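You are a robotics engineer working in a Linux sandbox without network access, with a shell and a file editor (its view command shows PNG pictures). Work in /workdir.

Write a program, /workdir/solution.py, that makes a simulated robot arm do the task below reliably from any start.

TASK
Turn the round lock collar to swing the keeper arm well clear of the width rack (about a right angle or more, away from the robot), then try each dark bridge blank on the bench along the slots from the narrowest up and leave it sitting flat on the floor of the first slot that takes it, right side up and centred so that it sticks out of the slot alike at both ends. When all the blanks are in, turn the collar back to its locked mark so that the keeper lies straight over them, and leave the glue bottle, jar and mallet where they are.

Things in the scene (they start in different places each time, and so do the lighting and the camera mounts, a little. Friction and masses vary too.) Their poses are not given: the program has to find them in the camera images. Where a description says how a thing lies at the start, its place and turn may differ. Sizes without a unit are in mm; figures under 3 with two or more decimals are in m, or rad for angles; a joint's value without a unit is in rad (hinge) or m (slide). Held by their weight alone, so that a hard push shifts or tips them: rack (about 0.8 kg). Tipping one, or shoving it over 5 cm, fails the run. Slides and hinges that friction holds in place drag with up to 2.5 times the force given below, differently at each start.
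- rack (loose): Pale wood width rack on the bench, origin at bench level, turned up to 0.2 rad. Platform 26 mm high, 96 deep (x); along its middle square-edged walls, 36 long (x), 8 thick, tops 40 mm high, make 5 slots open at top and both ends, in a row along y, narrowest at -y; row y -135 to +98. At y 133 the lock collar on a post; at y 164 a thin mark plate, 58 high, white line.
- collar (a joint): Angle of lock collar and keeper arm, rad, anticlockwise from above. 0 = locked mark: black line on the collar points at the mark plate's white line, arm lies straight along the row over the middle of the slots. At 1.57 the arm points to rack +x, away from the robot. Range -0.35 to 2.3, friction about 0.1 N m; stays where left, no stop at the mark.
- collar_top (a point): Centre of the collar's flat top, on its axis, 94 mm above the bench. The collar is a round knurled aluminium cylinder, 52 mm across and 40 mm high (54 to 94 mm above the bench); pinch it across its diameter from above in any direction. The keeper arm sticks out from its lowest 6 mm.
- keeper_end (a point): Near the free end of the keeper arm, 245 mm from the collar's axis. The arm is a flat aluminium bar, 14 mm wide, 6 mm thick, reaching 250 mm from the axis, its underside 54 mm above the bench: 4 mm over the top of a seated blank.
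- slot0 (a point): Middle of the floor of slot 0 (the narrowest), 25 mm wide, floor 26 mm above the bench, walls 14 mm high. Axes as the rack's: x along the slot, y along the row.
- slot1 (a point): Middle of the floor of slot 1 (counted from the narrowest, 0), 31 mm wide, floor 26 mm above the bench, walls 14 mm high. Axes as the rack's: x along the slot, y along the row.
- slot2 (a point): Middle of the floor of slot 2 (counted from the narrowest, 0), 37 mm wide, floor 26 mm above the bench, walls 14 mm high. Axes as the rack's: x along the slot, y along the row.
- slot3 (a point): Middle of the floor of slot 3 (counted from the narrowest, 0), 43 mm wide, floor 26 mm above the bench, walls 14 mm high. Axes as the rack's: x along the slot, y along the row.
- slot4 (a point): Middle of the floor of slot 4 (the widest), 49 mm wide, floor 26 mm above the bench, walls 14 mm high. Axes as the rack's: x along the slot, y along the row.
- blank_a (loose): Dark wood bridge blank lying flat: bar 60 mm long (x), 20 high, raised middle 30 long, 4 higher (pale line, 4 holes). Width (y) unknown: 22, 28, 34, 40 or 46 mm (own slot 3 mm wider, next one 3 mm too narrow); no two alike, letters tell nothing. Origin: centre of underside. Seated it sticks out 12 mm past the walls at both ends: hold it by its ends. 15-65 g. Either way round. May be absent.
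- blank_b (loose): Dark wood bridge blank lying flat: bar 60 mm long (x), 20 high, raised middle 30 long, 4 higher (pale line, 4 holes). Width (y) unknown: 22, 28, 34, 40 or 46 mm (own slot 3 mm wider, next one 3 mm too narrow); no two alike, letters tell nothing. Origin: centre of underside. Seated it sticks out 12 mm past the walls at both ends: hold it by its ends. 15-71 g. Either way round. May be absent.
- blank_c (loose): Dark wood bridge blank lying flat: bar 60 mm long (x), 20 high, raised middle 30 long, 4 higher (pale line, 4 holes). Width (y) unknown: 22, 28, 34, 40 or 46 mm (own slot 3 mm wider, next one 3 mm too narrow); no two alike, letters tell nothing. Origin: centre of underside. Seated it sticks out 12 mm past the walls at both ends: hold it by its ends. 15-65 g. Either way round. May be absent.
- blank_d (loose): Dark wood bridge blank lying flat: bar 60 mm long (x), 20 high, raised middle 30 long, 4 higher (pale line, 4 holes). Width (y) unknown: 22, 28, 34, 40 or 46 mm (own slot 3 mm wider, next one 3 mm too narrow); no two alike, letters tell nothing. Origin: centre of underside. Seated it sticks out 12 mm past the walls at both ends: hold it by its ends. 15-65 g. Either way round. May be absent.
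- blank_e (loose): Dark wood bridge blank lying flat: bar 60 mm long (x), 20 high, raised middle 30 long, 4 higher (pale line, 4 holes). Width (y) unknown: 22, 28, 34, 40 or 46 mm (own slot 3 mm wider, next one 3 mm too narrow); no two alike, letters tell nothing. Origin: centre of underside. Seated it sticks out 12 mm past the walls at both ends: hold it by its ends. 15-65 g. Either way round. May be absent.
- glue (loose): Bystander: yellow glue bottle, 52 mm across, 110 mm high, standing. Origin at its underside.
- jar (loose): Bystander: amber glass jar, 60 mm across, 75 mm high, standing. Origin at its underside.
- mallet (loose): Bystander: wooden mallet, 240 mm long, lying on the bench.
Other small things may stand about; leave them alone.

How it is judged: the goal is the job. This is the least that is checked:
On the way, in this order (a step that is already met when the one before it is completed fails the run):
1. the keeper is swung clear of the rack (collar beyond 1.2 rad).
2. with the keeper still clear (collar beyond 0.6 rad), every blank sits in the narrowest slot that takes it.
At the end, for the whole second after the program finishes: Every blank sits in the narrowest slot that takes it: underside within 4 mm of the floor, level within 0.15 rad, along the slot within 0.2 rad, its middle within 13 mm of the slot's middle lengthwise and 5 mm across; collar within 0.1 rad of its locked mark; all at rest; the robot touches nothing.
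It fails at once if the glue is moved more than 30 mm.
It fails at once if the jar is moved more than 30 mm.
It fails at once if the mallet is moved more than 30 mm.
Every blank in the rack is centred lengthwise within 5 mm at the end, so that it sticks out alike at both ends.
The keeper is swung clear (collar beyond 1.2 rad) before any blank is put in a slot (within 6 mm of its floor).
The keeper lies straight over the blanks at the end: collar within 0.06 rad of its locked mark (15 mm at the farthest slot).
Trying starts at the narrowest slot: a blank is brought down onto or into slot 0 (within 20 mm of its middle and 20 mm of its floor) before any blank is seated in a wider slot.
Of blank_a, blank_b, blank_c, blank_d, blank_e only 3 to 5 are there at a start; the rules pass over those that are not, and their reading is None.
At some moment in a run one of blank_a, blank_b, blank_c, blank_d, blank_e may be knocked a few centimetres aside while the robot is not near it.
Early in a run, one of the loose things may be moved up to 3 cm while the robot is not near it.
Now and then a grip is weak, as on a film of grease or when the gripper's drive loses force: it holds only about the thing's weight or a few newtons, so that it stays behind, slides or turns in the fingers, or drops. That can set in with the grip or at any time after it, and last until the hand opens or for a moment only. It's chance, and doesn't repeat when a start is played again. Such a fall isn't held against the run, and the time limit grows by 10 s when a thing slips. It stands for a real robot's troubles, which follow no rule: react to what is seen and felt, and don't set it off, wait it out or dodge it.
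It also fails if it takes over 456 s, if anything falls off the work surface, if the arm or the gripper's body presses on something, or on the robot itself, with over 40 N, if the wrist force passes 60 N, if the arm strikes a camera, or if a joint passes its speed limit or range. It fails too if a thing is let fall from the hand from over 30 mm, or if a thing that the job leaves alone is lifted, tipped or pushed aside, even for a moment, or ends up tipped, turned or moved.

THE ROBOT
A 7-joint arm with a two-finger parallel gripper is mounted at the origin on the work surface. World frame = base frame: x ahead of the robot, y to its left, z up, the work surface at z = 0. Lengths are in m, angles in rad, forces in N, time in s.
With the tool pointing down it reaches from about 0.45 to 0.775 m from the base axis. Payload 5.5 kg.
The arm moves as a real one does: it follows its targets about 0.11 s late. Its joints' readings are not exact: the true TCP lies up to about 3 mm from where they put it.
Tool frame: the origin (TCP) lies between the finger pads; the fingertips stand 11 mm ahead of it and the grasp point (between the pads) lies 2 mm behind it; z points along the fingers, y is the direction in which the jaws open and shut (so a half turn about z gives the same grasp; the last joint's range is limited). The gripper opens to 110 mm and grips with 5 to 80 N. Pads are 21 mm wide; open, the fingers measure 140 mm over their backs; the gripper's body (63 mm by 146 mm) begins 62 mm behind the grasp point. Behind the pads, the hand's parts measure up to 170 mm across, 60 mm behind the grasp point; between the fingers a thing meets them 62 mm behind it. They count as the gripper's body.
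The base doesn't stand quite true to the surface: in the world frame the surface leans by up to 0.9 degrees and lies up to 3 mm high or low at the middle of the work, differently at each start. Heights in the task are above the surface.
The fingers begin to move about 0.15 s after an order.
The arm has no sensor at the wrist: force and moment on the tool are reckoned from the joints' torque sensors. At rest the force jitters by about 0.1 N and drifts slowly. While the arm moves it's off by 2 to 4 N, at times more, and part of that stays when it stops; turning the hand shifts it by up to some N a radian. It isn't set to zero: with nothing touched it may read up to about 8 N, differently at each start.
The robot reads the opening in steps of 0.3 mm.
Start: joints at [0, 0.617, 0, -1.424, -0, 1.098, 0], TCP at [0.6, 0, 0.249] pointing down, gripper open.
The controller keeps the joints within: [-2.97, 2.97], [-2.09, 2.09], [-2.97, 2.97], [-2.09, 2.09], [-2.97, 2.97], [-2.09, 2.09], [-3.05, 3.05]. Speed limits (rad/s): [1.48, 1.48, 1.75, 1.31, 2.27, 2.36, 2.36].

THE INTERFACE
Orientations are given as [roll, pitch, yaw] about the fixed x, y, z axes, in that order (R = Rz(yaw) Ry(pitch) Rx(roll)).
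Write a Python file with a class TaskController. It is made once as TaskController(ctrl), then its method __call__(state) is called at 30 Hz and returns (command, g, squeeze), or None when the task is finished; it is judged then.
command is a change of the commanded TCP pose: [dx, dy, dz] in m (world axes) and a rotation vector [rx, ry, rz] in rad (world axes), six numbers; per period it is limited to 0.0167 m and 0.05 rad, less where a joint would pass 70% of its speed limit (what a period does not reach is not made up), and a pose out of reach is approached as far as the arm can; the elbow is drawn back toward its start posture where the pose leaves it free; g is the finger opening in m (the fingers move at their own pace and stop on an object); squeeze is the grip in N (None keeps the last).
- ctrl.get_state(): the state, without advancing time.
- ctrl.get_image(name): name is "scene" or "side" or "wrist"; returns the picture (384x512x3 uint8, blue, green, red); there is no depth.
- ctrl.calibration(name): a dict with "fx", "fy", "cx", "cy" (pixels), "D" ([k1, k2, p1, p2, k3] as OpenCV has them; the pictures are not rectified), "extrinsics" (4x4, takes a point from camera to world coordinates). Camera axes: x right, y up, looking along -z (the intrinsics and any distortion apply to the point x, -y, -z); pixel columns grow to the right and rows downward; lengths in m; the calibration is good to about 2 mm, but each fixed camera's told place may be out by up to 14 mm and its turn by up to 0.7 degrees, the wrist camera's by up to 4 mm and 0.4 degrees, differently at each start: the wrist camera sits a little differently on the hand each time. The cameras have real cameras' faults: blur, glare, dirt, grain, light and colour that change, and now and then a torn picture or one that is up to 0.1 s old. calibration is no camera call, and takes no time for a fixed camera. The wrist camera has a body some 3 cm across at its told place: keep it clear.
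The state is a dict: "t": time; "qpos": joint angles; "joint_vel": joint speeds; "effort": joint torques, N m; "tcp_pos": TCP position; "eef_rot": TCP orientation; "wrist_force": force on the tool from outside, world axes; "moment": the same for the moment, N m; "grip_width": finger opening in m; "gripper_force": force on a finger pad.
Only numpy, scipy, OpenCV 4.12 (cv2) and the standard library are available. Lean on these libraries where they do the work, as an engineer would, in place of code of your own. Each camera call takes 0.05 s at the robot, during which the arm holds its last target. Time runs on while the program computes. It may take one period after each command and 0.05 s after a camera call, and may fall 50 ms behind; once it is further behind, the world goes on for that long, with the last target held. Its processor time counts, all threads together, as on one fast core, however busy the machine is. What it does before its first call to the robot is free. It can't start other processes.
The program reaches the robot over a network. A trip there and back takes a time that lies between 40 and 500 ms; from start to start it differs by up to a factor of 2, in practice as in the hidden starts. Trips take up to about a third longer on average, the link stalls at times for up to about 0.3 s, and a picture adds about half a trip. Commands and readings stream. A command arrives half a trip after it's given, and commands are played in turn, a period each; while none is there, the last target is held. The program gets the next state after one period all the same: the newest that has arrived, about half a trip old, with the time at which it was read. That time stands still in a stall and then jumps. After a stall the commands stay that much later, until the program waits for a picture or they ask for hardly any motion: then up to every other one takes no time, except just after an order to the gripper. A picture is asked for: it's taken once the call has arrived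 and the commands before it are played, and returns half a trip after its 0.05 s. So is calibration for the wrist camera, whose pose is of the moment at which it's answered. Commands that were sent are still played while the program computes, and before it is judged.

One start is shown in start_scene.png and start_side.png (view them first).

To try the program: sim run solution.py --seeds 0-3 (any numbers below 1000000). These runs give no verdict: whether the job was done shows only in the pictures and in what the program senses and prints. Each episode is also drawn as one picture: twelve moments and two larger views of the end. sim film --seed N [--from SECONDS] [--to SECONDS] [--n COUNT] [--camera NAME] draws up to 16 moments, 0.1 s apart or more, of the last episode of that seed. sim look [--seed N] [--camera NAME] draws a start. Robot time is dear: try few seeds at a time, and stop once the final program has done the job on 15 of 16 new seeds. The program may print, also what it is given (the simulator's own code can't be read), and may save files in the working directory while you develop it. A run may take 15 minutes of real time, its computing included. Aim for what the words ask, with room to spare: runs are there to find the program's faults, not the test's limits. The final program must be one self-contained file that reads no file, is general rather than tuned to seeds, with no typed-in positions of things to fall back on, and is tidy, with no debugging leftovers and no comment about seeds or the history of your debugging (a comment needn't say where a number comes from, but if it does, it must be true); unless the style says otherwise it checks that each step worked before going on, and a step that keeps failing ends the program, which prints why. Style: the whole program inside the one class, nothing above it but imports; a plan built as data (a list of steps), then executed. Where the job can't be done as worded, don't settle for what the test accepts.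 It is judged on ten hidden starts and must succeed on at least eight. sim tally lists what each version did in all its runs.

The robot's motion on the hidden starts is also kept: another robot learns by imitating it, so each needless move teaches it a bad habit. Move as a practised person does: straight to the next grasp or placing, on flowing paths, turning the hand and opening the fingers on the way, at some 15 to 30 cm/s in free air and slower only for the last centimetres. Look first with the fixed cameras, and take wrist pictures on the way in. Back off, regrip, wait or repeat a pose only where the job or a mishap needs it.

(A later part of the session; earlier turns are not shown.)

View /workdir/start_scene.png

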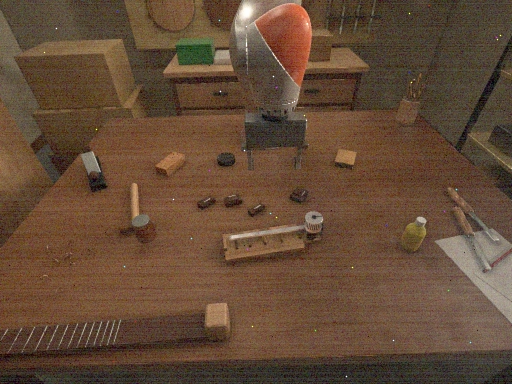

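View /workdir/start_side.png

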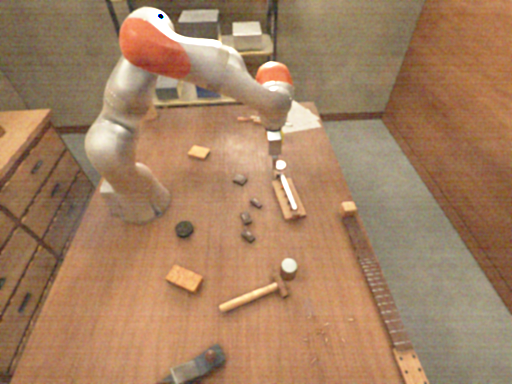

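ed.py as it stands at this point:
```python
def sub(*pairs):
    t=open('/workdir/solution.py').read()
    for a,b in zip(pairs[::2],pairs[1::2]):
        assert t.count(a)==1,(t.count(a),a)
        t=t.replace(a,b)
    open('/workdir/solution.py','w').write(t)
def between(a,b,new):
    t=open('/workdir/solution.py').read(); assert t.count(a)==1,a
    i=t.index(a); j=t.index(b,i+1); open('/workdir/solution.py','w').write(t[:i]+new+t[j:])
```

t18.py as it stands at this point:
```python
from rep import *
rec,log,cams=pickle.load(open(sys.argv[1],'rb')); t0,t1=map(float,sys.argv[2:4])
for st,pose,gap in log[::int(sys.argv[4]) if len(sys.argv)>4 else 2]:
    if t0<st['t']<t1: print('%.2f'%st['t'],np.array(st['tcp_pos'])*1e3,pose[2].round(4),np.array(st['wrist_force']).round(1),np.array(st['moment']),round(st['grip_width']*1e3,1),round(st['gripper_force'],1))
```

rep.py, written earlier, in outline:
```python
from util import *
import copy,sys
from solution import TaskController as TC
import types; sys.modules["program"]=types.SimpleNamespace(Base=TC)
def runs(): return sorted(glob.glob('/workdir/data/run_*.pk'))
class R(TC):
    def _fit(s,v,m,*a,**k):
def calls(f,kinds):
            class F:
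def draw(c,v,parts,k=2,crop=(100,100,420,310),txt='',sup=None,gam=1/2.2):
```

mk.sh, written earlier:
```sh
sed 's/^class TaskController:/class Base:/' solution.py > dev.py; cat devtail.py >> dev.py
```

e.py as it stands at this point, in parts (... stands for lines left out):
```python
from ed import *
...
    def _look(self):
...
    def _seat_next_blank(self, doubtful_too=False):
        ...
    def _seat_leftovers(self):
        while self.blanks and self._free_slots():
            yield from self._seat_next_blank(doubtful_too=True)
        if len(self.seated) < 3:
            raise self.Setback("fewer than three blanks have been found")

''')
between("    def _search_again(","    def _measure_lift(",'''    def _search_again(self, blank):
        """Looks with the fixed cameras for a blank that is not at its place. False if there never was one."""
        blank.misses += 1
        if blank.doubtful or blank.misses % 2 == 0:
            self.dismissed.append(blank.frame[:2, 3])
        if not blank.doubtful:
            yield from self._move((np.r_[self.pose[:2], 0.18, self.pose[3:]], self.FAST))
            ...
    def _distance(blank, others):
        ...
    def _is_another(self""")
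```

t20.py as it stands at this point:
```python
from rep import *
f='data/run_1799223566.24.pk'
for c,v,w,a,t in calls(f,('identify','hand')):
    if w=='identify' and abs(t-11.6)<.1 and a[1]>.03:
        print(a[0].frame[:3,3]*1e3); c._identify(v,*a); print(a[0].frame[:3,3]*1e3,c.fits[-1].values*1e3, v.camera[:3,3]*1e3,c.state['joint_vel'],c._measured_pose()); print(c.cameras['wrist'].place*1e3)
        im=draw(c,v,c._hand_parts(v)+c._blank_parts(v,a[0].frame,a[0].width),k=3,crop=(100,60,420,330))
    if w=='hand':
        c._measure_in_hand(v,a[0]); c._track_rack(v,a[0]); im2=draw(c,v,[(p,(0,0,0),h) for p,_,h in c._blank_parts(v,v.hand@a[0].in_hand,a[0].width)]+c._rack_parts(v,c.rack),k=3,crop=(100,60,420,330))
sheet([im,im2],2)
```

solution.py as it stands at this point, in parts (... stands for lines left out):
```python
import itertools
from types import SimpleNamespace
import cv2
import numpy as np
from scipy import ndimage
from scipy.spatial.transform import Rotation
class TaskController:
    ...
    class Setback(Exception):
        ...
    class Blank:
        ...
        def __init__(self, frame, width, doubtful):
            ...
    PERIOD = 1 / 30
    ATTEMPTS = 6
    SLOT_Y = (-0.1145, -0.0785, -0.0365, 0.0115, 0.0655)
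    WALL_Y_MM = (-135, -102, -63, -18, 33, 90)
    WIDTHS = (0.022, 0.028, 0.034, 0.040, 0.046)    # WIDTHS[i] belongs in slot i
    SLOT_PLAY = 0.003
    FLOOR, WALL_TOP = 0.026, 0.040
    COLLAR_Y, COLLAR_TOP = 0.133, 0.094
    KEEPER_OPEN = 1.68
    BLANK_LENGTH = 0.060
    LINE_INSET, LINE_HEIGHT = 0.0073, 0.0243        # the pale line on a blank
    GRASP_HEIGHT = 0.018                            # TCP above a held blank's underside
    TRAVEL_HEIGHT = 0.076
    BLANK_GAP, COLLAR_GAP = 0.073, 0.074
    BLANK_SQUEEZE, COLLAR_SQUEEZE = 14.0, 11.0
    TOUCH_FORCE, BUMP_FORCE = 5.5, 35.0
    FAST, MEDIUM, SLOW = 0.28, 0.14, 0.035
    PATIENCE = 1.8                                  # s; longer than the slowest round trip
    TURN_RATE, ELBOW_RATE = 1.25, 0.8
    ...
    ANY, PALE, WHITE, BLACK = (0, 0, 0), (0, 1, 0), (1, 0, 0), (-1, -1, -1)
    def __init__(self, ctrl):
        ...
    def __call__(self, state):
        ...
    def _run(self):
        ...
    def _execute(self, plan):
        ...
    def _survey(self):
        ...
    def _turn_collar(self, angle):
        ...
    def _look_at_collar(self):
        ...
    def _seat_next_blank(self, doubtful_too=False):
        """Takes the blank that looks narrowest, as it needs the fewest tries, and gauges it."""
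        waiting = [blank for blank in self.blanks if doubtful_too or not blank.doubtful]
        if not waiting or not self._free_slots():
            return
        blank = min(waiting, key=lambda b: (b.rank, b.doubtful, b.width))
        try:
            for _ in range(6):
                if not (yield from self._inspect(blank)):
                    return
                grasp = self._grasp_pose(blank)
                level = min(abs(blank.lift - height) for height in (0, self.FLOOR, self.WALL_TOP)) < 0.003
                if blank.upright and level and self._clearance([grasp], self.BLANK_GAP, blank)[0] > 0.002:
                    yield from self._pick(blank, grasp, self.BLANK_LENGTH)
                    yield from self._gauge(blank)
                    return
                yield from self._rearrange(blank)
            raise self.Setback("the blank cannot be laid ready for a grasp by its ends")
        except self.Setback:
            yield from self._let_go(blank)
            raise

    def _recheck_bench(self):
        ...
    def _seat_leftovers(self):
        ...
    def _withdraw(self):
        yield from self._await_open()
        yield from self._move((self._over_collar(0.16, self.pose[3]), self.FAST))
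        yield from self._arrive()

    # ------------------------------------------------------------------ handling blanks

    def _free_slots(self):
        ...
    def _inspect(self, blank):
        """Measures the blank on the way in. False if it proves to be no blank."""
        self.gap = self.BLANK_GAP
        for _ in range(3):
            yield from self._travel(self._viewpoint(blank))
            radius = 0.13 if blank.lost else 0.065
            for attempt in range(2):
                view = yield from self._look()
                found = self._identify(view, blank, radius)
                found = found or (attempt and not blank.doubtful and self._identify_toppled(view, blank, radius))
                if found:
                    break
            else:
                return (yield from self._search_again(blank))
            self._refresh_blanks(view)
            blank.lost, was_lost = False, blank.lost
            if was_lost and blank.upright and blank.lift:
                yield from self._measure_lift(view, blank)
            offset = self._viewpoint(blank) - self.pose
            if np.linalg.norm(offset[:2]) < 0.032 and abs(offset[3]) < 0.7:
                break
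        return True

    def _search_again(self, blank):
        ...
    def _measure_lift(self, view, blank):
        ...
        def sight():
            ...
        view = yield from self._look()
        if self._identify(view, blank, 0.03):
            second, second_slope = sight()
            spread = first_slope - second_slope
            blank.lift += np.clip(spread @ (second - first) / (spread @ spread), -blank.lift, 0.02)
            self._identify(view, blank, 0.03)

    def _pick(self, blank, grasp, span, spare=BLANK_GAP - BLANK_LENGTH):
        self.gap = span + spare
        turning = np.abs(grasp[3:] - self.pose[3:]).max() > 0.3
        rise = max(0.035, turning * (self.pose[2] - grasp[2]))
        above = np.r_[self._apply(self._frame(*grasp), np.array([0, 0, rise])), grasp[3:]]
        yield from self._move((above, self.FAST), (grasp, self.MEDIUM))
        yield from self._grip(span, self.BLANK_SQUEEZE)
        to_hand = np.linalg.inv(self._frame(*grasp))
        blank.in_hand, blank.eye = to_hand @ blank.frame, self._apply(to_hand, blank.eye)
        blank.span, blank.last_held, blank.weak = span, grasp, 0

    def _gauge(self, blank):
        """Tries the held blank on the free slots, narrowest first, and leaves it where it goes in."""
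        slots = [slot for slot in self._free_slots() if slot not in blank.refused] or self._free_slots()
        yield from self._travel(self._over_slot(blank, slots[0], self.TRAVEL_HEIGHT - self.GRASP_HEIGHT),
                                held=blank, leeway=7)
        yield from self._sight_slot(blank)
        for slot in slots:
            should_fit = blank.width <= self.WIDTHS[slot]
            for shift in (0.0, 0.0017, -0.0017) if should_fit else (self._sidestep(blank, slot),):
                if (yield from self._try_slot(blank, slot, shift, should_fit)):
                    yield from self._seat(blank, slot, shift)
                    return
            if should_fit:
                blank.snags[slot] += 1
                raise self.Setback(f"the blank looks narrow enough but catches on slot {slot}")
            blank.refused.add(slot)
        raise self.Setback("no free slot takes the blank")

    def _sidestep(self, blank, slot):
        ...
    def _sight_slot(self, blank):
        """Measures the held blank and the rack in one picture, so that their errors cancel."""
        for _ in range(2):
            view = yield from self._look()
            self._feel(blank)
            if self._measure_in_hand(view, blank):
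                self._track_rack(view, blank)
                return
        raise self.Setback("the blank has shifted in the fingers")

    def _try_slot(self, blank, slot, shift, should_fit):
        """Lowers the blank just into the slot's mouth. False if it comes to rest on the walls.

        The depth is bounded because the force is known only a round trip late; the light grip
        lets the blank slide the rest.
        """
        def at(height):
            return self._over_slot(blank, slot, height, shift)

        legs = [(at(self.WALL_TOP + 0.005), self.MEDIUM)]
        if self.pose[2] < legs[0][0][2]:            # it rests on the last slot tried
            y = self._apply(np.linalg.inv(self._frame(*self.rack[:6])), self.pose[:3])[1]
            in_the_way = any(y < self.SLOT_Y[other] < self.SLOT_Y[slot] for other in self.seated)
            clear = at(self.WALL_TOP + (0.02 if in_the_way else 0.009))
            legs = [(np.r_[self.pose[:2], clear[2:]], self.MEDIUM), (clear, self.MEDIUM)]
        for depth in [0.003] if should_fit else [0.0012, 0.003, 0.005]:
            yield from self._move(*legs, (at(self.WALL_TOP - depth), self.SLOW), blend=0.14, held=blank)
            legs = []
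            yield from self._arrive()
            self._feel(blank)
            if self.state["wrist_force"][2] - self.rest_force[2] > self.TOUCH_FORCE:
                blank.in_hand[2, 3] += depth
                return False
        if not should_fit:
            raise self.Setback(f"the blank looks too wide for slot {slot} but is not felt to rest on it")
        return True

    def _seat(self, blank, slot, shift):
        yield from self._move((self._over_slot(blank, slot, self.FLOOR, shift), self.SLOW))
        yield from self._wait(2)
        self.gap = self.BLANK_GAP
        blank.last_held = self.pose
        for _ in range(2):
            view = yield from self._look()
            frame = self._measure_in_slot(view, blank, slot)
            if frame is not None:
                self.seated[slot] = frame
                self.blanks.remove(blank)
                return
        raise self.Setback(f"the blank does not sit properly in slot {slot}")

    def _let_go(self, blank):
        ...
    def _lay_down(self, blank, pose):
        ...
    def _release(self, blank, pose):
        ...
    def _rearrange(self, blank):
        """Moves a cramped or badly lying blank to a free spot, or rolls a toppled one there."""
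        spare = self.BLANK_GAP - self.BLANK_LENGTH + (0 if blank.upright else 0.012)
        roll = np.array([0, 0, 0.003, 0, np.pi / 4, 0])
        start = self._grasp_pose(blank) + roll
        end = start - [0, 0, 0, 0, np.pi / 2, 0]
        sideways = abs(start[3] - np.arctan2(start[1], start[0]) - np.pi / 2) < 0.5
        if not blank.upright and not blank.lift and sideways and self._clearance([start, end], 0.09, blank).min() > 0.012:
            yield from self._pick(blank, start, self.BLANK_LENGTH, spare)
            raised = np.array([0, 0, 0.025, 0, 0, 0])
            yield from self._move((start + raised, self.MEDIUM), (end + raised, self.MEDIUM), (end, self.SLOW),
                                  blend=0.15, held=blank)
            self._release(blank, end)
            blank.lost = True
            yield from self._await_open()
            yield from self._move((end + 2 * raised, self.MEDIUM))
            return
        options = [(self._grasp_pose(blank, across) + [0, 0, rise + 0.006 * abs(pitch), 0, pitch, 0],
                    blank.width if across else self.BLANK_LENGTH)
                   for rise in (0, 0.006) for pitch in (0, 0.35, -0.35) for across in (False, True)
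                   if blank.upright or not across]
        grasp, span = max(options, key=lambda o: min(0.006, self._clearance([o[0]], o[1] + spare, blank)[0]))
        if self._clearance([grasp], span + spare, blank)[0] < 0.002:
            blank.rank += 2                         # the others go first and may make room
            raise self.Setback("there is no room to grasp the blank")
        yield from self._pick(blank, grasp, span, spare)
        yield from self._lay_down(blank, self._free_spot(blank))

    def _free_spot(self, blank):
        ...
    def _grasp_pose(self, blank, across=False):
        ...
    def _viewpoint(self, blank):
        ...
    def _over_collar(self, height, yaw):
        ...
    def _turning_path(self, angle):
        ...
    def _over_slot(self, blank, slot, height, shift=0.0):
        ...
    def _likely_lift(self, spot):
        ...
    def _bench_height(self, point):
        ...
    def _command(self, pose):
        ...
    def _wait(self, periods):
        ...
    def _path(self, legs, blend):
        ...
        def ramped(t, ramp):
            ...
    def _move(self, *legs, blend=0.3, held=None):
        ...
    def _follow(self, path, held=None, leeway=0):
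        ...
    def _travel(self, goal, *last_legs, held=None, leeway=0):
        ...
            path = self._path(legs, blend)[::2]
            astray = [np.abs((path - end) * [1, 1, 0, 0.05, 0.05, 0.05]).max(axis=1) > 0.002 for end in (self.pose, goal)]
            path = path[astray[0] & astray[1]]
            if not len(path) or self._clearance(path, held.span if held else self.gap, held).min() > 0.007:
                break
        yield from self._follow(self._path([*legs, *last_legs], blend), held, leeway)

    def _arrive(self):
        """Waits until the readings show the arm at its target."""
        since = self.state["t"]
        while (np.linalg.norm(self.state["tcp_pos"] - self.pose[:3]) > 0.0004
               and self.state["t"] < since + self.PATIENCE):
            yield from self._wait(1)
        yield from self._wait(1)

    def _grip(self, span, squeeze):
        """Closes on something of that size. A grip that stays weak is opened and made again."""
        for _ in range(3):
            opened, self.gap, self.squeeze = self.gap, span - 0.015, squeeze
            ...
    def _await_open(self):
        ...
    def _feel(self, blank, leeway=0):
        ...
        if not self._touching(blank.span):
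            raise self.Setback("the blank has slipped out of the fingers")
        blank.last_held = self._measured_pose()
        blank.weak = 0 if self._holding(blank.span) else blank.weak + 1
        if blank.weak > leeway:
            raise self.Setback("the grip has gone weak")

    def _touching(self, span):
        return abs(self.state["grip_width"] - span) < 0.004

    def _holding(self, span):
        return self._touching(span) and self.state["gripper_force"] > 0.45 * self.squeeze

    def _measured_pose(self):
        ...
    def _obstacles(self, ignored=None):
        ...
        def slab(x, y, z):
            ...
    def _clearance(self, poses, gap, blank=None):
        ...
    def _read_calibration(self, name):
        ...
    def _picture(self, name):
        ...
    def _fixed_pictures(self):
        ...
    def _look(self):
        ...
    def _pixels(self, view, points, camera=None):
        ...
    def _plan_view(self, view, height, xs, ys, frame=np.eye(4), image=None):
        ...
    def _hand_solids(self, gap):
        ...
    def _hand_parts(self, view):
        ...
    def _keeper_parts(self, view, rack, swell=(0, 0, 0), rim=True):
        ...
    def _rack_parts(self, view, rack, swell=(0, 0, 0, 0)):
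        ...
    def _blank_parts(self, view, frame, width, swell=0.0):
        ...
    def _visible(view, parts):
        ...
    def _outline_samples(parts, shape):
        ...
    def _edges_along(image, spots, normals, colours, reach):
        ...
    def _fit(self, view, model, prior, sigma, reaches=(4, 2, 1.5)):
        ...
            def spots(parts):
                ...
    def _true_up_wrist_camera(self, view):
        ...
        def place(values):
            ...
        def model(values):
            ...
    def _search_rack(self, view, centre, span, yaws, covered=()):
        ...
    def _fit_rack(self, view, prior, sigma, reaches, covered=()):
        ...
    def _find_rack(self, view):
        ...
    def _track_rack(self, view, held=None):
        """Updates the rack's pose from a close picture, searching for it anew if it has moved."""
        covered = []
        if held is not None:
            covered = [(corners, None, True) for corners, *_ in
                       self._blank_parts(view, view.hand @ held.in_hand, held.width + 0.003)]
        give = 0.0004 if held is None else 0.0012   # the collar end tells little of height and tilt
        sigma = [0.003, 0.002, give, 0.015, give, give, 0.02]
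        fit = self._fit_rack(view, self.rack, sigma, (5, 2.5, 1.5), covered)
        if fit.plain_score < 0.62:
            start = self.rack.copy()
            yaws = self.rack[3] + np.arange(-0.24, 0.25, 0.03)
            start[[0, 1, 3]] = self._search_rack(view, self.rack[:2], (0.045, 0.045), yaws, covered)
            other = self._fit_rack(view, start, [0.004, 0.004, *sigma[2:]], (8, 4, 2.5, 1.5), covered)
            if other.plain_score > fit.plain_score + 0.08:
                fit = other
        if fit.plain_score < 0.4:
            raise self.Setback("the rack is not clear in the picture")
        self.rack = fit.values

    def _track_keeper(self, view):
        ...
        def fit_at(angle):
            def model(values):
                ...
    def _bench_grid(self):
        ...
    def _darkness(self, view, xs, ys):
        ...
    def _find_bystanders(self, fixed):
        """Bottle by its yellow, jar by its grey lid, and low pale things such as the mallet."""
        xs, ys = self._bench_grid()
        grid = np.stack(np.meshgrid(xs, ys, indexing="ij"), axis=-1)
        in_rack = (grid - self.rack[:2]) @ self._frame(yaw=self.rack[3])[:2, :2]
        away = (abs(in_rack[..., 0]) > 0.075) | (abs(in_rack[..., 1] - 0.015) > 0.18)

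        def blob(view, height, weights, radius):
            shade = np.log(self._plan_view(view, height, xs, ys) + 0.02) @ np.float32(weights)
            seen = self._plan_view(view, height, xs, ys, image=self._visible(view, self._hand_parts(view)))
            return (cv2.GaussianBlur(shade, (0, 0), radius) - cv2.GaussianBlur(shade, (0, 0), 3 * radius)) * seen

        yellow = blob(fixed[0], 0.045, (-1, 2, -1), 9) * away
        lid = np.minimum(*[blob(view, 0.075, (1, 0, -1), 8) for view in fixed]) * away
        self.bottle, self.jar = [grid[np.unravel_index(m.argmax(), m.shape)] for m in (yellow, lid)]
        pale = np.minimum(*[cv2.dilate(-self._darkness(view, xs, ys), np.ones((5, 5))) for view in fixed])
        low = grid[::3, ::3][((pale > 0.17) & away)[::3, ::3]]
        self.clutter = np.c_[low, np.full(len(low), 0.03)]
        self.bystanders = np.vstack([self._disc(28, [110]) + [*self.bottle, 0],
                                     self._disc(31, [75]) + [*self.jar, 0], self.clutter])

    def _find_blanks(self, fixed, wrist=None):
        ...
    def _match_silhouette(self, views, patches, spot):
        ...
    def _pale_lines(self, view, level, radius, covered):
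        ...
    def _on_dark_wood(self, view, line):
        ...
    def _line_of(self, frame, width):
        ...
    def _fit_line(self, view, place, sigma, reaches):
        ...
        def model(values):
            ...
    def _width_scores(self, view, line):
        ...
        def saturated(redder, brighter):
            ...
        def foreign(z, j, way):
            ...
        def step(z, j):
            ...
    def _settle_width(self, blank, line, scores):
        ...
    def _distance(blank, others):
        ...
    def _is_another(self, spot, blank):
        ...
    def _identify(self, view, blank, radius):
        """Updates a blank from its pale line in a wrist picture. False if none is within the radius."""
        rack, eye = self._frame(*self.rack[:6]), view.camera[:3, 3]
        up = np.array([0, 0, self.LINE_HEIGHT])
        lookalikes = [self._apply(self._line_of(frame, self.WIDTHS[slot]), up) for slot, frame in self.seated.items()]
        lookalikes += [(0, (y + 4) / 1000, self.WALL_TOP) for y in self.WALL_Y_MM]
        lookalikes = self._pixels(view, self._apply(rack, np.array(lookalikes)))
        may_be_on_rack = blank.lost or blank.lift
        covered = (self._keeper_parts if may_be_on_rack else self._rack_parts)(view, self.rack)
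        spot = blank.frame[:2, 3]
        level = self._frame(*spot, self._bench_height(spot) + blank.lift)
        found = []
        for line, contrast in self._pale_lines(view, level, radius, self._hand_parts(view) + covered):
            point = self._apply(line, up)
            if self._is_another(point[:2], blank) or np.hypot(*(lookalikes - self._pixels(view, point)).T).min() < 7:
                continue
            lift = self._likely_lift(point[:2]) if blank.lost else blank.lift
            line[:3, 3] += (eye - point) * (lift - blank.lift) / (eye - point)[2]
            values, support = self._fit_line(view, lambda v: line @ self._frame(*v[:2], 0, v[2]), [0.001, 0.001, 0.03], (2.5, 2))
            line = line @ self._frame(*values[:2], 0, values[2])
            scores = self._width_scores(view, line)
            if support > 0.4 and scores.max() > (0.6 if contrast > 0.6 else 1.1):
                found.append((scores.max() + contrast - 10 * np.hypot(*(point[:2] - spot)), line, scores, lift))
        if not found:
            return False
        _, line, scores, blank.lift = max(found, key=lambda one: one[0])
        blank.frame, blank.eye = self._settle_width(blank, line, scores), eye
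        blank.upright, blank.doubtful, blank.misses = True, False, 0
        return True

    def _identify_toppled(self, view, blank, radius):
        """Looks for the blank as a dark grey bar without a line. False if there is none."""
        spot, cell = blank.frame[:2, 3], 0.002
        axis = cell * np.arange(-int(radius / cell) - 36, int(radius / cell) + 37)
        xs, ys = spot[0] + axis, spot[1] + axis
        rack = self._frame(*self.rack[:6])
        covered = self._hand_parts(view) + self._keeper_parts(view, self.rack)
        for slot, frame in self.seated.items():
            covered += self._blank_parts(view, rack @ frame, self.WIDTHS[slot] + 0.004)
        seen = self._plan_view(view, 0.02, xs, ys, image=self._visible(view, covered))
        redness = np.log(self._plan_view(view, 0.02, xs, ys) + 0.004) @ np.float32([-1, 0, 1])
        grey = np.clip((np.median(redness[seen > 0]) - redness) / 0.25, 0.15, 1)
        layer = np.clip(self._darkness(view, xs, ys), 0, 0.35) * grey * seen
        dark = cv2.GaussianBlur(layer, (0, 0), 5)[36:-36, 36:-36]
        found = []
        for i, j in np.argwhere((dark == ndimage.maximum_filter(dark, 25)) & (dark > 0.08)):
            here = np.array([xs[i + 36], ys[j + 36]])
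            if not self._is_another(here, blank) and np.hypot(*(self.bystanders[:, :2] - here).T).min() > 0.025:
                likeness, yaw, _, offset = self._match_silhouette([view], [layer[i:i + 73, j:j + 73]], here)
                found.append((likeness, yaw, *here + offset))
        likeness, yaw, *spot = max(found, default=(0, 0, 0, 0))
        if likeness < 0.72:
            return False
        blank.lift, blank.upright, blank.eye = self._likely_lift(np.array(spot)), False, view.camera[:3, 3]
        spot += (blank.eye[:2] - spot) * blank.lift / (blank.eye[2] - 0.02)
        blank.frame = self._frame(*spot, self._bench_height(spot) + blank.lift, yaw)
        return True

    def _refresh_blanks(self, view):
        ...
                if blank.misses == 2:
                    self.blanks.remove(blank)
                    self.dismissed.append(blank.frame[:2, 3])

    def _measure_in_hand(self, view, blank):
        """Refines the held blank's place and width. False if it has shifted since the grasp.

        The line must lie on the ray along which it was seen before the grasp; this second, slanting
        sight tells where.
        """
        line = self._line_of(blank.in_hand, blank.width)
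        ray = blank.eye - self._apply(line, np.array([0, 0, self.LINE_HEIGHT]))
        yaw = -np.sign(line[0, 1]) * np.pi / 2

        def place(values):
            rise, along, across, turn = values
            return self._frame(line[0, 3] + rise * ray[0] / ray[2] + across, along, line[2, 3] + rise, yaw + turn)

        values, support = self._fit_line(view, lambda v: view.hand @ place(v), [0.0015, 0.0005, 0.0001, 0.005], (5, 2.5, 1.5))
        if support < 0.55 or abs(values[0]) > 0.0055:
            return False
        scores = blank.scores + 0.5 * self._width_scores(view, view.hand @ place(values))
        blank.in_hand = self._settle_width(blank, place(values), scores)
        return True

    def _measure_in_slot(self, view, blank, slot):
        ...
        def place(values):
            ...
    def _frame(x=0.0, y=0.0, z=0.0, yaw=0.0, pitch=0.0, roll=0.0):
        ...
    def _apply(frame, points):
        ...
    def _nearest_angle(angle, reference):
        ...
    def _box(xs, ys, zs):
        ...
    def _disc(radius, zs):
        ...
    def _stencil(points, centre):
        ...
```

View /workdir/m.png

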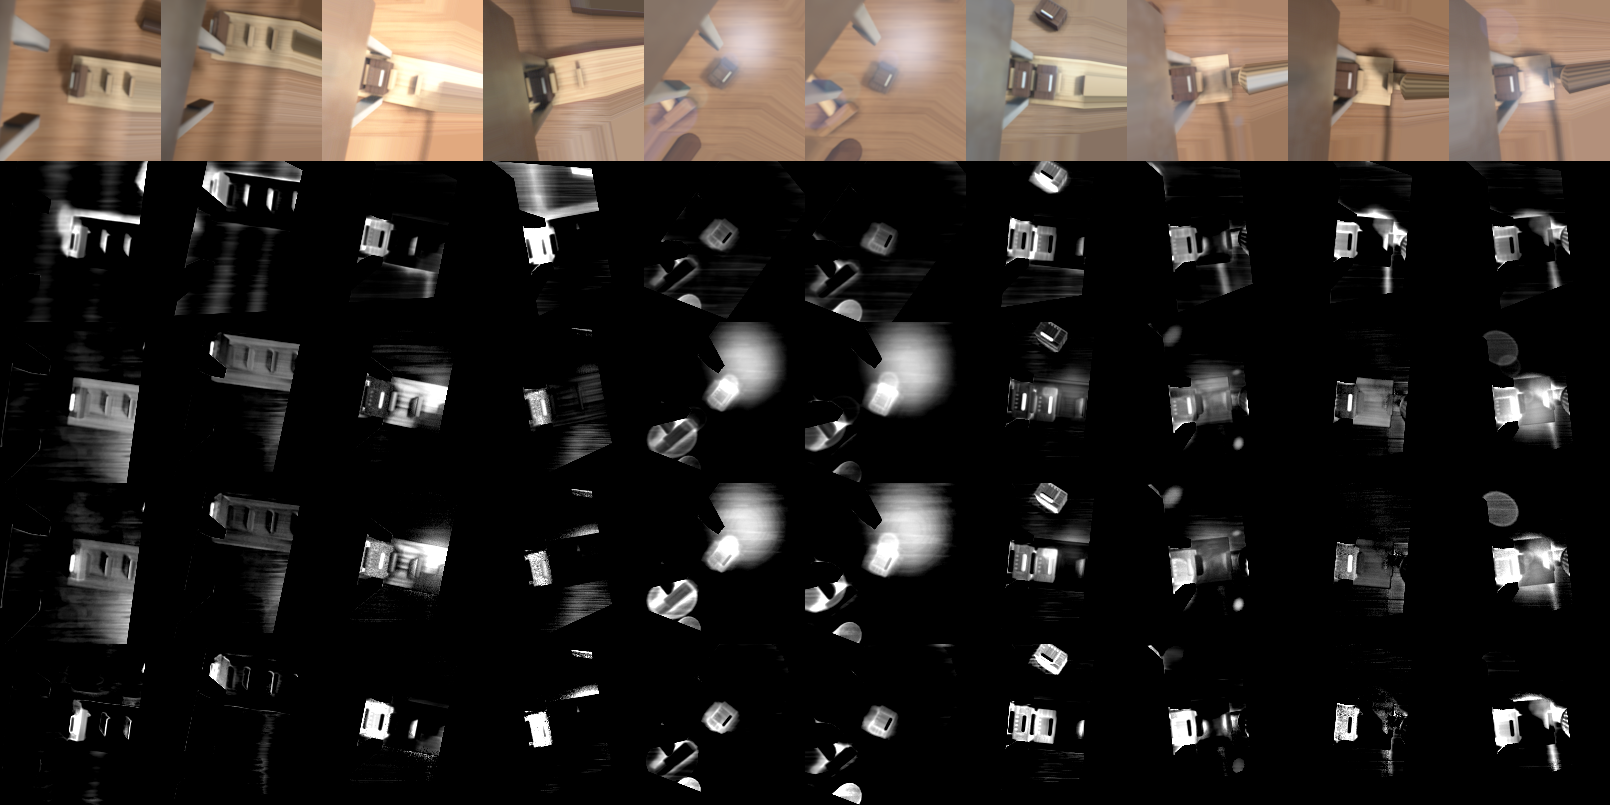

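```bash
cd /workdir && cat > e.py <<'E'
from ed import *
between("    def _measure_lift(","    def _pick(","")
sub("""            blank.lost, was_lost = False, blank.lost
            if was_lost and blank.upright and blank.lift:
                yield from self._measure_lift(view, blank)
""","""            blank.lost = False
""",
"""                level = min(abs(blank.lift - height) for height in (0, self.FLOOR, self.WALL_TOP)) < 0.003
                if blank.upright and level and self""","""                if blank.upright and not blank.lift and self""",
"""        options = [(self._grasp_pose(blank, across) + [0, 0, rise + 0.006 * abs(pitch), 0, pitch, 0],
                    blank.width if across else self.BLANK_LENGTH)
                   for rise in (0, 0.006) for pitch in (0, 0.35, -0.35) for across in (False, True)
                   if blank.upright or not across]
""","""        rises = (-0.006, 0, 0.006, 0.012) if blank.lift else (0, 0.006)
        options = [(self._grasp_pose(blank, across) + [0, 0, rise + 0.006 * abs(pitch), 0, pitch, 0],
                    blank.width if across else self.BLANK_LENGTH)
                   for rise in rises for pitch in (0, 0.35, -0.35) for across in (False, True)
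                   if blank.upright or not across]
""",
"(0 if blank.upright else 0.012)","(0 if blank.upright and not blank.lift else 0.01)",
"        may_be_on_rack = blank.lost or blank.lift\n        covered = (self._keeper_parts if may_be_on_rack else","        covered = (self._keeper_parts if blank.lost or blank.lift else",
"[0.0015, 0.0005, 0.0001, 0.005]","[0.002, 0.0005, 0.0006, 0.005]",
"abs(values[0]) > 0.0055","abs(values[0]) > 0.0045",
"""        The line must lie on the ray along which it was seen before the grasp; this second, slanting
        sight tells where.""","""        The line must lie close to the ray along which it was seen before the grasp; this second,
        slanting sight tells where.""",
"""        give = 0.0004 if held is None else 0.0012   # the collar end tells little of height and tilt
        sigma = [0.003, 0.002, give, 0.015, give, give, 0.02]
""","""        give = 0.0004 if held is None else 0.0012   # the collar end tells little of height and tilt
        sigma = [0.003, 0.002, give / (1 + len(self.seated)), 0.015, give, give, 0.02]
""",
"""        for _ in range(2):
            view = yield from self._look()
            frame = self._measure_in_slot(view, blank, slot)
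            if frame is not None:
                self.seated[slot] = frame
                self.blanks.remove(blank)
                return
""","""        for attempt in range(3):
            if attempt:
                yield from self._move((self.pose + [0, 0, 0.018, 0, 0, 0], self.MEDIUM))
            view = yield from self._look()
            frame = self._measure_in_slot(view, blank, slot)
            if frame is not None:
                self.seated[slot] = frame
                self.blanks.remove(blank)
                return
""",
"""            for shift in (0.0, 0.0017, -0.0017) if should_fit""","""            for shift in (0.0, -0.0018, 0.0018) if should_fit""",
"[0.003] if should_fit else [0.0012, 0.003, 0.005]","[0.0045] if should_fit else [0.0015, 0.0035, 0.006]",
"""            yield from self._arrive()
            self._feel(blank)
            if self.state["wrist_force"][2] - self.rest_force[2] > self.TOUCH_FORCE:
""","""            yield from self._arrive(or_else=self._pressing)
            self._feel(blank)
            if self._pressing():
""",
"""    def _arrive(self):
        \"\"\"Waits until the readings show the arm at its target.\"\"\"
        since = self.state["t"]
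        while (np.linalg.norm(self.state["tcp_pos"] - self.pose[:3]) > 0.0004
               and self.state["t"] < since + self.PATIENCE):
            yield from self._wait(1)
""","""    def _arrive(self):
        \"\"\"Waits until the readings show the arm at its target, or held just short of it.\"\"\"
        since = self.state["t"]
        while (np.linalg.norm(self.state["tcp_pos"] - self.pose[:3]) > (0.002 if self._pressing() else 0.0004)
               and self.state["t"] < since + self.PATIENCE):
            yield from self._wait(1)
""","self._arrive(or_else=self._pressing)","self._arrive()",
"    def _touching(self","""    def _pressing(self):
        return self.state["wrist_force"][2] - self.rest_force[2] > self.TOUCH_FORCE

    def _touching(self""")
between("        redness = np.log(self._plan_view(view, 0.02","        blank.lift, blank.upright, blank.eye =",'''        bench = np.median(view.image[:260:4, ::4], axis=(0, 1))
        blue, green, red = cv2.split(np.log((self._plan_view(view, 0.02, xs, ys) + 0.004) / (bench + 0.004)))
        layer = np.clip(np.minimum(-red / 0.6, (blue - green) / 0.15), 0, 1)
        layer = cv2.morphologyEx(layer, cv2.MORPH_OPEN, np.ones((3, 3))) * seen
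        layer = cv2.morphologyEx(layer, cv2.MORPH_CLOSE, np.ones((4, 4)), anchor=(2, 2))
        dark = cv2.GaussianBlur(layer, (0, 0), 5)[36:-36, 36:-36]
        found = []
        for i, j in np.argwhere((dark == ndimage.maximum_filter(dark, 25)) & (dark > 0.3)):
            here = np.array([xs[i + 36], ys[j + 36]])
            if not self._is_another(here, blank) and np.hypot(*(self.bystanders[:, :2] - here).T).min() > 0.025:
                likeness, yaw, _, offset = self._match_silhouette([view], [layer[i:i + 73, j:j + 73]], here)
                if likeness > 0.6:
                    found.append((likeness + 0.5 * dark[i, j] - 2 * np.hypot(*(here - spot)), yaw, *here + offset))
        if not found:
            return False
        _, yaw, *spot = max(found)
''')
sub("np.ones((4, 4)), anchor=(2, 2))","np.ones((5, 5)))",
'"""Looks for the blank as a dark grey bar without a line. False if there is none."""','"""Looks for the blank as a bar that is darker than the bench and bluer than a shadow."""')
E
python3 e.py; python3 t18.py data/run_1799223565.61.pk 26.5 29 2; cat > t22.py <<'E'
from rep import *
for f in ['data/run_1799223566.24.pk']+sorted(glob.glob('r3/*.pk')):
    for c,v,w,a,t in calls(f,('toppled',)):
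        print(t,a[0].frame[:2,3]*1e3,c._identify_toppled(v,*a),a[0].frame[:3,3]*1e3,np.arctan2(a[0].frame[1,0],a[0].frame[0,0]),c.rack[3])
E
python3 t22.py
```

```text
26.54 [696.13  28.08  76.74] 0.0595 [ 0.6  2.2 -1.5] [-0.15  0.12  0.18] 60.0 14.0
26.65 [696.23  28.17  75.64] 0.0595 [1.1 1.9 0.5] [-0.12  0.1   0.13] 60.0 14.0
26.72 [696.22  28.37  72.04] 0.0595 [ 1.9  1.7 -0.5] [-0.1   0.13  0.05] 60.0 14.0
26.78 [696.02  28.62  67.33] 0.0595 [ 1.1  1.7 -1.7] [-0.08  0.09  0.09] 60.0 14.0
26.85 [695.9   28.73  63.71] 0.0595 [ 0.4  1.8 -1.5] [-0.09  0.05  0.14] 60.0 14.0
26.91 [695.87  28.75  61.56] 0.0595 [-3.3  0.  11.4] [-0.35  0.66  0.14] 60.0 14.0
26.98 [695.82  28.69  60.68] 0.0595 [-9.4  0.2 20.4] [-0.29  1.99  0.12] 60.0 14.0
27.02 [695.83  28.69  60.35] 0.0595 [-9.8  0.3 20.5] [-0.28  2.05  0.1 ] 60.0 14.0
27.09 [695.83  28.69  60.18] 0.0595 [-9.3  0.2 19.7] [-0.29  2.09  0.08] 60.0 14.0
27.18 [695.84  28.68  60.14] 0.0595 [-10.3   0.1  22.2] [-0.33  2.3   0.08] 60.0 14.0
27.24 [695.83  28.69  60.14] 0.0595 [-10.4  -0.1  22.2] [-0.33  2.31  0.09] 60.0 14.0
27.32 [695.83  28.68  60.14] 0.0595 [-10.6   0.1  22.3] [-0.33  2.32  0.08] 60.0 14.0
27.39 [695.84  28.68  60.14] 0.0595 [-10.3  -0.1  22.3] [-0.33  2.33  0.08] 60.0 14.0
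27.45 [695.84  28.68  60.14] 0.0595 [-10.3  -0.1  22.3] [-0.33  2.33  0.08] 60.0 14.0
27.52 [695.84  28.69  60.15] 0.0595 [-10.5   0.   22.4] [-0.34  2.33  0.08] 60.0 14.0
27.56 [695.84  28.68  60.14] 0.0595 [-10.6  -0.2  22.6] [-0.33  2.33  0.08] 60.0 14.0
27.62 [695.84  28.68  60.11] 0.0595 [-10.4   0.1  21.7] [-0.33  2.26  0.07] 60.0 14.0
27.73 [695.84  28.67  60.12] 0.0595 [-10.1  -0.   21.8] [-0.34  2.26  0.08] 60.0 14.0
27.79 [695.84  28.67  60.12] 0.0595 [-10.1  -0.2  21.6] [-0.34  2.26  0.08] 60.0 14.0
27.83 [695.84  28.67  60.12] 0.0595 [-10.2  -0.2  21.5] [-0.34  2.26  0.07] 60.0 14.0
27.90 [695.84  28.67  60.12] 0.0595 [-10.3  -0.1  21.8] [-0.34  2.26  0.07] 60.0 14.0
27.98 [695.84  28.67  60.12] 0.0595 [-10.4  -0.2  21.9] [-0.34  2.26  0.08] 60.0 14.0
28.05 [695.84  28.67  60.12] 0.0595 [-10.   -0.5  22. ] [-0.34  2.26  0.07] 60.0 14.0
28.11 [695.84  28.67  60.12] 0.0595 [-10.4  -0.1  21.6] [-0.35  2.27  0.07] 60.0 14.0
28.18 [695.84  28.67  60.12] 0.0595 [-10.4  -0.2  21.7] [-0.35  2.26  0.07] 60.0 14.0
28.25 [695.84  28.67  60.12] 0.0595 [-10.1  -0.3  21.7] [-0.35  2.26  0.07] 60.0 14.0
28.32 [695.84  28.67  60.13] 0.0595 [-10.3  -0.3  21.8] [-0.36  2.26  0.07] 60.0 14.0
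28.34 [695.85  28.67  60.13] 0.0605 [-10.1  -0.2  21.9] [-0.35  2.25  0.07] 60.0 14.0
28.41 [695.84  28.67  60.12] 0.0649 [-10.2  -0.3  21.8] [-0.37  2.25  0.07] 60.0 14.0
28.52 [695.85  28.67  60.13] 0.0681 [-10.4  -0.5  21.9] [-0.36  2.26  0.07] 60.0 14.0
28.58 [695.85  28.67  60.13] 0.0683 [-10.3  -0.2  21.9] [-0.37  2.27  0.07] 60.0 14.0
28.66 [695.85  28.66  60.13] 0.0683 [-10.3  -0.3  21.7] [-0.36  2.26  0.07] 60.0 14.0
28.73 [695.84  28.66  60.13] 0.0683 [-10.1  -0.1  21.8] [-0.36  2.26  0.06] 60.0 14.0
28.73 [695.85  28.66  60.14] 0.0683 [-10.3  -0.2  21.7] [-0.36  2.26  0.07] 60.0 14.0
28.80 [695.85  28.66  60.13] 0.0678 [-10.3  -0.4  21.7] [-0.37  2.26  0.07] 60.0 14.0
28.83 [695.85  28.67  60.14] 0.0657 [-10.   -0.3  21.8] [-0.37  2.25  0.06] 60.0 14.0
28.83 [695.85  28.67  60.14] 0.0634 [-10.   -0.3  21.8] [-0.37  2.25  0.06] 60.0 14.0
28.83 [695.85  28.67  60.14] 0.0611 [-10.   -0.3  21.8] [-0.37  2.25  0.06] 60.0 14.0
19.9167 [611.13 -11.99] True [610.56 -11.31  34.52] 2.9321531433504733 -0.13242370483090388
22.2917 [701.13  24.01] False [701.13  24.01   2.04] 2.9321531433504733 -0.13242370483090388
24.3583 [631.27  83.89] False [631.27  83.89  34.48] 0.0 -0.13242370483090388
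28.6833 [631.27  83.89] False [631.27  83.89  34.48] 0.0 -0.13242370483090388
33.3083 [631.27  83.89] False [631.27  83.89  34.48] 0.0 -0.13242370483090388
37.7417 [631.27  83.89] False [631.27  83.89  34.48] 0.0 -0.13242370483090388
42.2167 [631.27  83.89] False [631.27  83.89  34.48] 0.0 -0.13242370483090388
43.8 [ 448. -296.] True [ 432.   -310.     -0.97] 2.5132741228718345 -0.16170180633940698
52.0667 [ 438.46 -298.62] True [ 432.46 -314.62   -1.  ] 2.722713633111154 -0.16170180633940698
```

```bash
cd /workdir && sed -i 's/(0.002 if self._pressing() else 0.0004)/(0.0012 if self._pressing() else 0.0004)/' solution.py && cat > mistail.py <<'E'
Dev=TaskController
class TaskController(Dev):
    n=0
    def _gauge(s,b):
        s.n+=1; slot=s._free_slots()[0]
        if s.n==1:
            s.p('FORCE tilt')
            yield from s._travel(s._over_slot(b,slot,.058),held=b)
            yield from s._move((s._over_slot(b,slot,.030,.007),.035)); yield from s._wait(10)
            b.last_held=s.pose; s.gap=.073; yield from s._wait(20); raise s.Setback('forced')
        if s.n==3:
            s.p('FORCE topple')
            b.upright=False; yield from s._lay_down(b,s._free_spot(b)); b.upright=True
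            yield from s._inspect(b); b.upright=False
            yield from s._rearrange(b); raise s.Setback('forced')
        if s.n==5:
            s.p('FORCE drop')
            yield from s._travel(s._over_slot(b,3,.058)+[-.012,.01,0,.4,0,0],held=b)
            yield from s._move((s.pose-[0,0,.008,0,0,0],.1)); yield from s._wait(10)
            b.last_held=s.pose; s.gap=.073; yield from s._wait(20); raise s.Setback('forced')
        yield from super()._gauge(b)
E
sh mk.sh; cat dev.py mistail.py > mis.py; mv data/run_* r3/; sim run mis.py --seeds 3,12,13 | grep -v "rack d"
```

```text
seed 3: ran (94.92 s, 0.98 s of it while the program computed)
  peaks (forces smoothed over 0.04 s; joint_speed as a share of its limit): {'wrist_N': 26.85, 'joint_speed': 0.59}
  printed:
      4.8   keeper 0.109 [ 0.1 -0.8]
      8.5   keeper 1.679 [-0.3  0.1]
     11.3 identify True [ 0.4549  0.0894 -0.0008] 0.022 -> 0.022 0.0 (2.01, 0.79)
     12.5 FORCE tilt
    13.5 s, seat blank 1: the grip has gone weak
     15.5 identify True [ 0.4542  0.0886 -0.0008] 0.022 -> 0.022 0.0 (1.94, 0.83)
     19.0   in hand True 0.022 [  0.   0. -18.] [ -0.2  -0.1 -19.4] (2.9, 0.87)
     20.0   try 0 0.0 True True [2.0]
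     21.2   in slot 0 [-0.2 -0.2] fz 2.1
     23.8 identify True [ 0.454  -0.3529 -0.0025] 0.028 -> 0.034 0.0 (2.32, 0.63)
     25.0 FORCE topple
     28.5 identify True [ 0.4533 -0.3528 -0.0027] 0.034 -> 0.034 0.0 (2.31, 0.52)
     28.5 rearrange False 0.0 [0.065]
    31.0 s, seat blank 2: forced
     33.0 identify True [ 0.536  -0.2583 -0.0017] 0.028 -> 0.028 0.0 (1.76, 0.56)
     36.6   in hand True 0.028 [  0.   0. -18.] [ -0.1   0.  -18.9] (2.67, 0.82)
     37.7   try 1 0.0 True True [1.0]
     39.0   in slot 1 [-0.5  0.7] fz 1.7
     41.4 identify True [ 0.3873  0.3211 -0.0004] 0.034 -> 0.046 0.0 (1.81, 0.72)
     42.8 FORCE drop
    45.5 s, seat blank 3: forced
     46.8 identify True [0.5492 0.1002 0.0332] 0.046 -> 0.04 0.033 (1.38, 0.18)
     46.8 rearrange True 0.033 [0.]
     53.0 identify True [ 0.4478  0.104  -0.0006] 0.04 -> 0.046 0.0 (1.91, 0.39)
     55.9   in hand True 0.046 [ -0.   0. -18.] [  0.1   0.2 -19.6] (2.85, 0.79)
     56.8   try 2 0.0 False False [25.5]
     58.2   try 3 0.0 False False [25.6]
     59.9   try 4 0.0 True True [1.3]
     61.2   in slot 4 [ 0.1 -0.4] fz 2.5
     64.0 identify True [ 0.4617  0.2607 -0.001 ] 0.034 -> 0.04 0.0 (1.28, 0.64)
    68.4 s, seat blank 4: the grip has gone weak
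     71.7 identify True [ 0.4529 -0.3523 -0.0029] 0.034 -> 0.034 0.0 (2.21, 0.57)
     75.9   in hand True 0.034 [  0.  -0. -18.] [ -0.3   0.1 -19.4] (3.1, 0.68)
     76.9   try 2 0.0 True True [1.1]
     78.2   in slot 2 [-0.1 -0.4] fz 0.5
     80.0 identify True [ 0.4416  0.1485 -0.0024] 0.04 -> 0.04 0.0 (1.7, 0.39)
     82.9   in hand True 0.04 [ -0.  -0. -18.] [ -0.2   0.2 -18.1] (2.8, 0.7)
     84.2   try 3 0.0 True True [0.2]
     85.6   in slot 3 [ 0.  -0.3] fz 1.2
     87.4   keeper 1.687 [-0.1 -0.3]
     91.2   keeper 0.008 [-0.3 -0.5]
    done: slots [0, 1, 2, 3, 4] filled, collar at -0.006 rad
    saved data/run_1799223866.58.pk
seed 12: ran (82.4 s, 1.11 s of it while the program computed)
  peaks (forces smoothed over 0.04 s; joint_speed as a share of its limit): {'wrist_N': 24.05, 'joint_speed': 0.55}
  printed:
      4.6   keeper -0.059 [-0.5 -0.7]
      8.3   keeper 1.676 [-0.9  0.3]
     11.7 identify True [0.4399 0.0665 0.0005] 0.022 -> 0.022 0.0 (2.93, 1.19)
     12.8 FORCE tilt
    16.5 s, seat blank 1: forced
     17.8 identify False [ 0.6109 -0.0042  0.0348] 0.022 -> 0.022 0.033 (2.93, 1.19)
     18.5 identify False [ 0.6109 -0.0042  0.0348] 0.022 -> 0.022 0.033 (2.93, 1.19)
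     18.5 toppled True [ 0.6083 -0.0104  0.0348] 0.033
     18.5 rearrange False 0.033 [0.0136]
     23.1 identify True [ 0.5901 -0.0995  0.0018] 0.022 -> 0.022 0.0 (2.67, 1.22)
     25.8   in hand True 0.022 [ -0.   0. -18.] [  0.   -0.1 -17.5] (3.9, 1.42)
     26.8   try 0 0.0 True True [2.3]
     27.9   in slot 0 [ 0.2 -1. ] fz 2.2
     29.9 identify True [ 0.4762  0.1433 -0.0006] 0.028 -> 0.028 0.0 (3.1, 1.2)
     31.1 FORCE topple
     34.5 identify True [ 0.476   0.1432 -0.0006] 0.028 -> 0.028 0.0 (2.49, 1.03)
     34.5 rearrange False 0.0 [0.0547]
    37.1 s, seat blank 2: forced
     38.5 identify True [ 0.4757  0.1431 -0.0006] 0.028 -> 0.028 0.0 (2.49, 1.01)
     41.5   in hand True 0.028 [ -0.  -0. -18.] [ -0.   -0.  -18.5] (3.54, 1.42)
     42.5   try 1 0.0 True True [1.2]
     43.7   in slot 1 [ 0.  -0.2] fz -0.0
     46.1 identify True [ 0.5835 -0.225   0.0014] 0.04 -> 0.04 0.0 (2.72, 0.59)
     47.4 FORCE drop
    50.5 s, seat blank 3: forced
     52.0 identify True [0.6117 0.1154 0.034 ] 0.04 -> 0.04 0.033 (1.41, 0.13)
     52.0 rearrange True 0.033 [0.]
     56.2 identify True [0.5117 0.119  0.0004] 0.04 -> 0.04 0.0 (2.31, 0.97)
     59.1   in hand True 0.04 [  0.   0. -18.] [ -0.1   0.1 -18.9] (3.36, 1.35)
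     60.0   try 2 0.0 False False [23.6]
     61.5   try 3 0.0 True True [2.0]
     62.7   in slot 3 [ 0.  -0.3] fz 2.3
     65.0 identify True [ 0.4596  0.2865 -0.0007] 0.046 -> 0.046 0.0 (2.3, 0.55)
     68.5   in hand True 0.046 [  0.   0. -18.] [ -0.    0.1 -18.9] (3.42, 0.98)
     69.3   try 2 0.0 False False [21.5]
     71.8   try 4 0.0 True True [-0.2]
     73.1   in slot 4 [ 0.1 -0.4] fz -0.3
     75.3   keeper 1.68 [-0.6 -0.1]
     79.1   keeper 0.013 [-0.3 -0.6]
    done: slots [0, 1, 3, 4] filled, collar at -0.002 rad
    saved data/run_1799223852.78.pk
seed 13: ran (133.92 s, 1.23 s of it while the program computed)
  peaks (forces smoothed over 0.04 s; joint_speed as a share of its limit): {'wrist_N': 24.68, 'joint_speed': 0.62}
  printed:
      4.5   keeper -0.143 [-0.1 -0.5]
      8.5   keeper 1.689 [ 0.1 -0.9]
     12.4 identify True [ 0.408  -0.286   0.0014] 0.022 -> 0.022 0.0 (2.24, 0.78)
     13.5 FORCE tilt
    17.3 s, seat blank 1: forced
     18.9 identify False [ 0.681  -0.1536  0.0322] 0.022 -> 0.022 0.033 (2.24, 0.78)
     19.6 identify False [ 0.681  -0.1536  0.0322] 0.022 -> 0.022 0.033 (2.24, 0.78)
     19.6 toppled True [ 0.6817 -0.1631  0.0322] 0.033
     19.6 rearrange False 0.033 [0.0136]
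     25.0 identify True [ 0.5633 -0.0318 -0.0004] 0.022 -> 0.022 0.0 (2.15, 0.88)
     28.4   in hand True 0.022 [  0.   0. -18.] [ -0.1  -0.2 -18.2] (3.37, 1.27)
     29.4   try 0 0.0 True True [-1.5]
     30.6   in slot 0 [-0.3  0.6] fz -1.2
     33.4 identify True [ 0.4592  0.1662 -0.0002] 0.034 -> 0.034 0.0 (1.9, 0.66)
     34.7 FORCE topple
     37.9 identify True [ 0.4596  0.1658 -0.0003] 0.034 -> 0.034 0.0 (1.72, 0.45)
     37.9 rearrange False 0.0 [0.1273]
    45.7 s, seat blank 2: forced
     48.1 identify False [ 0.4524  0.1856 -0.0003] 0.034 -> 0.034 0.0 (1.72, 0.45)
     48.9 identify False [ 0.4524  0.1856 -0.0003] 0.034 -> 0.034 0.0 (1.72, 0.45)
     48.9 toppled True [ 0.4584  0.1756 -0.0003] 0.0
     48.9 rearrange False 0.0 [0.1285]
     59.5 identify False [ 0.4499  0.1947 -0.0003] 0.034 -> 0.034 0.0 (1.72, 0.45)
     60.3 identify False [ 0.4499  0.1947 -0.0003] 0.034 -> 0.034 0.0 (1.72, 0.45)
     60.3 toppled True [ 0.4579  0.1787 -0.0003] 0.0
     60.3 rearrange False 0.0 [0.1299]
     71.0 identify False [ 0.4494  0.1979 -0.0003] 0.034 -> 0.034 0.0 (1.72, 0.45)
     71.8 identify False [ 0.4494  0.1979 -0.0003] 0.034 -> 0.034 0.0 (1.72, 0.45)
     71.8 toppled True [ 0.4574  0.1839 -0.0003] 0.0
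     71.8 rearrange False 0.0 [0.132]
    77.1 s, seat blank 2: the grip has gone weak
     79.5 identify False [ 0.4567  0.1856 -0.0003] 0.034 -> 0.034 0.0 (1.72, 0.45)
     80.3 identify False [ 0.4567  0.1856 -0.0003] 0.034 -> 0.034 0.0 (1.72, 0.45)
     80.3 toppled True [ 0.4587  0.1876 -0.0004] 0.0
     80.3 rearrange False 0.0 [0.1321]
     90.4 identify True [ 0.4565  0.1906 -0.0004] 0.034 -> 0.034 0.0 (1.57, 0.44)
     94.7   in hand True 0.034 [ -0.  -0. -18.] [  0.   -0.2 -17. ] (2.72, 0.73)
     95.6   try 1 0.0 False False [13.1]
     97.1   try 2 0.0 True True [-0.4]
     98.5   in slot 2 [-0.2  0.5] fz 1.3
    100.7 identify True [ 0.4903 -0.135   0.0003] 0.046 -> 0.046 0.0 (1.76, 0.58)
    101.9 FORCE drop
    104.7 s, seat blank 3: forced
    106.0 identify True [ 0.6795 -0.03    0.0315] 0.046 -> 0.046 0.033 (1.23, 0.21)
    106.0 rearrange True 0.033 [0.0003]
    112.3 identify True [ 0.5791 -0.0265 -0.0007] 0.046 -> 0.046 0.0 (1.85, 0.6)
    115.5   in hand True 0.046 [  0.   0. -18.] [ -0.2   0.  -17.8] (2.68, 0.65)
    116.5   try 1 0.0 False False [22.8]
    118.8   try 3 0.0 False False [12.9]
    120.4   try 4 0.0 True True [0.6]
    121.7   in slot 4 [ 0.  -0.3] fz 0.9
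    126.7   keeper 1.69 [-0.1 -0.2]
    130.4   keeper 0.007 [-0.8 -0.6]
    done: slots [0, 2, 4] filled, collar at -0.003 rad
    saved data/run_1799223891.23.pk
seed 3 drawn, picture: /workdir/pics/film_53_3.png
seed 12 drawn, picture: /workdir/pics/film_53_12.png
seed 13 drawn, picture: /workdir/pics/film_53_13.png
3 run
```

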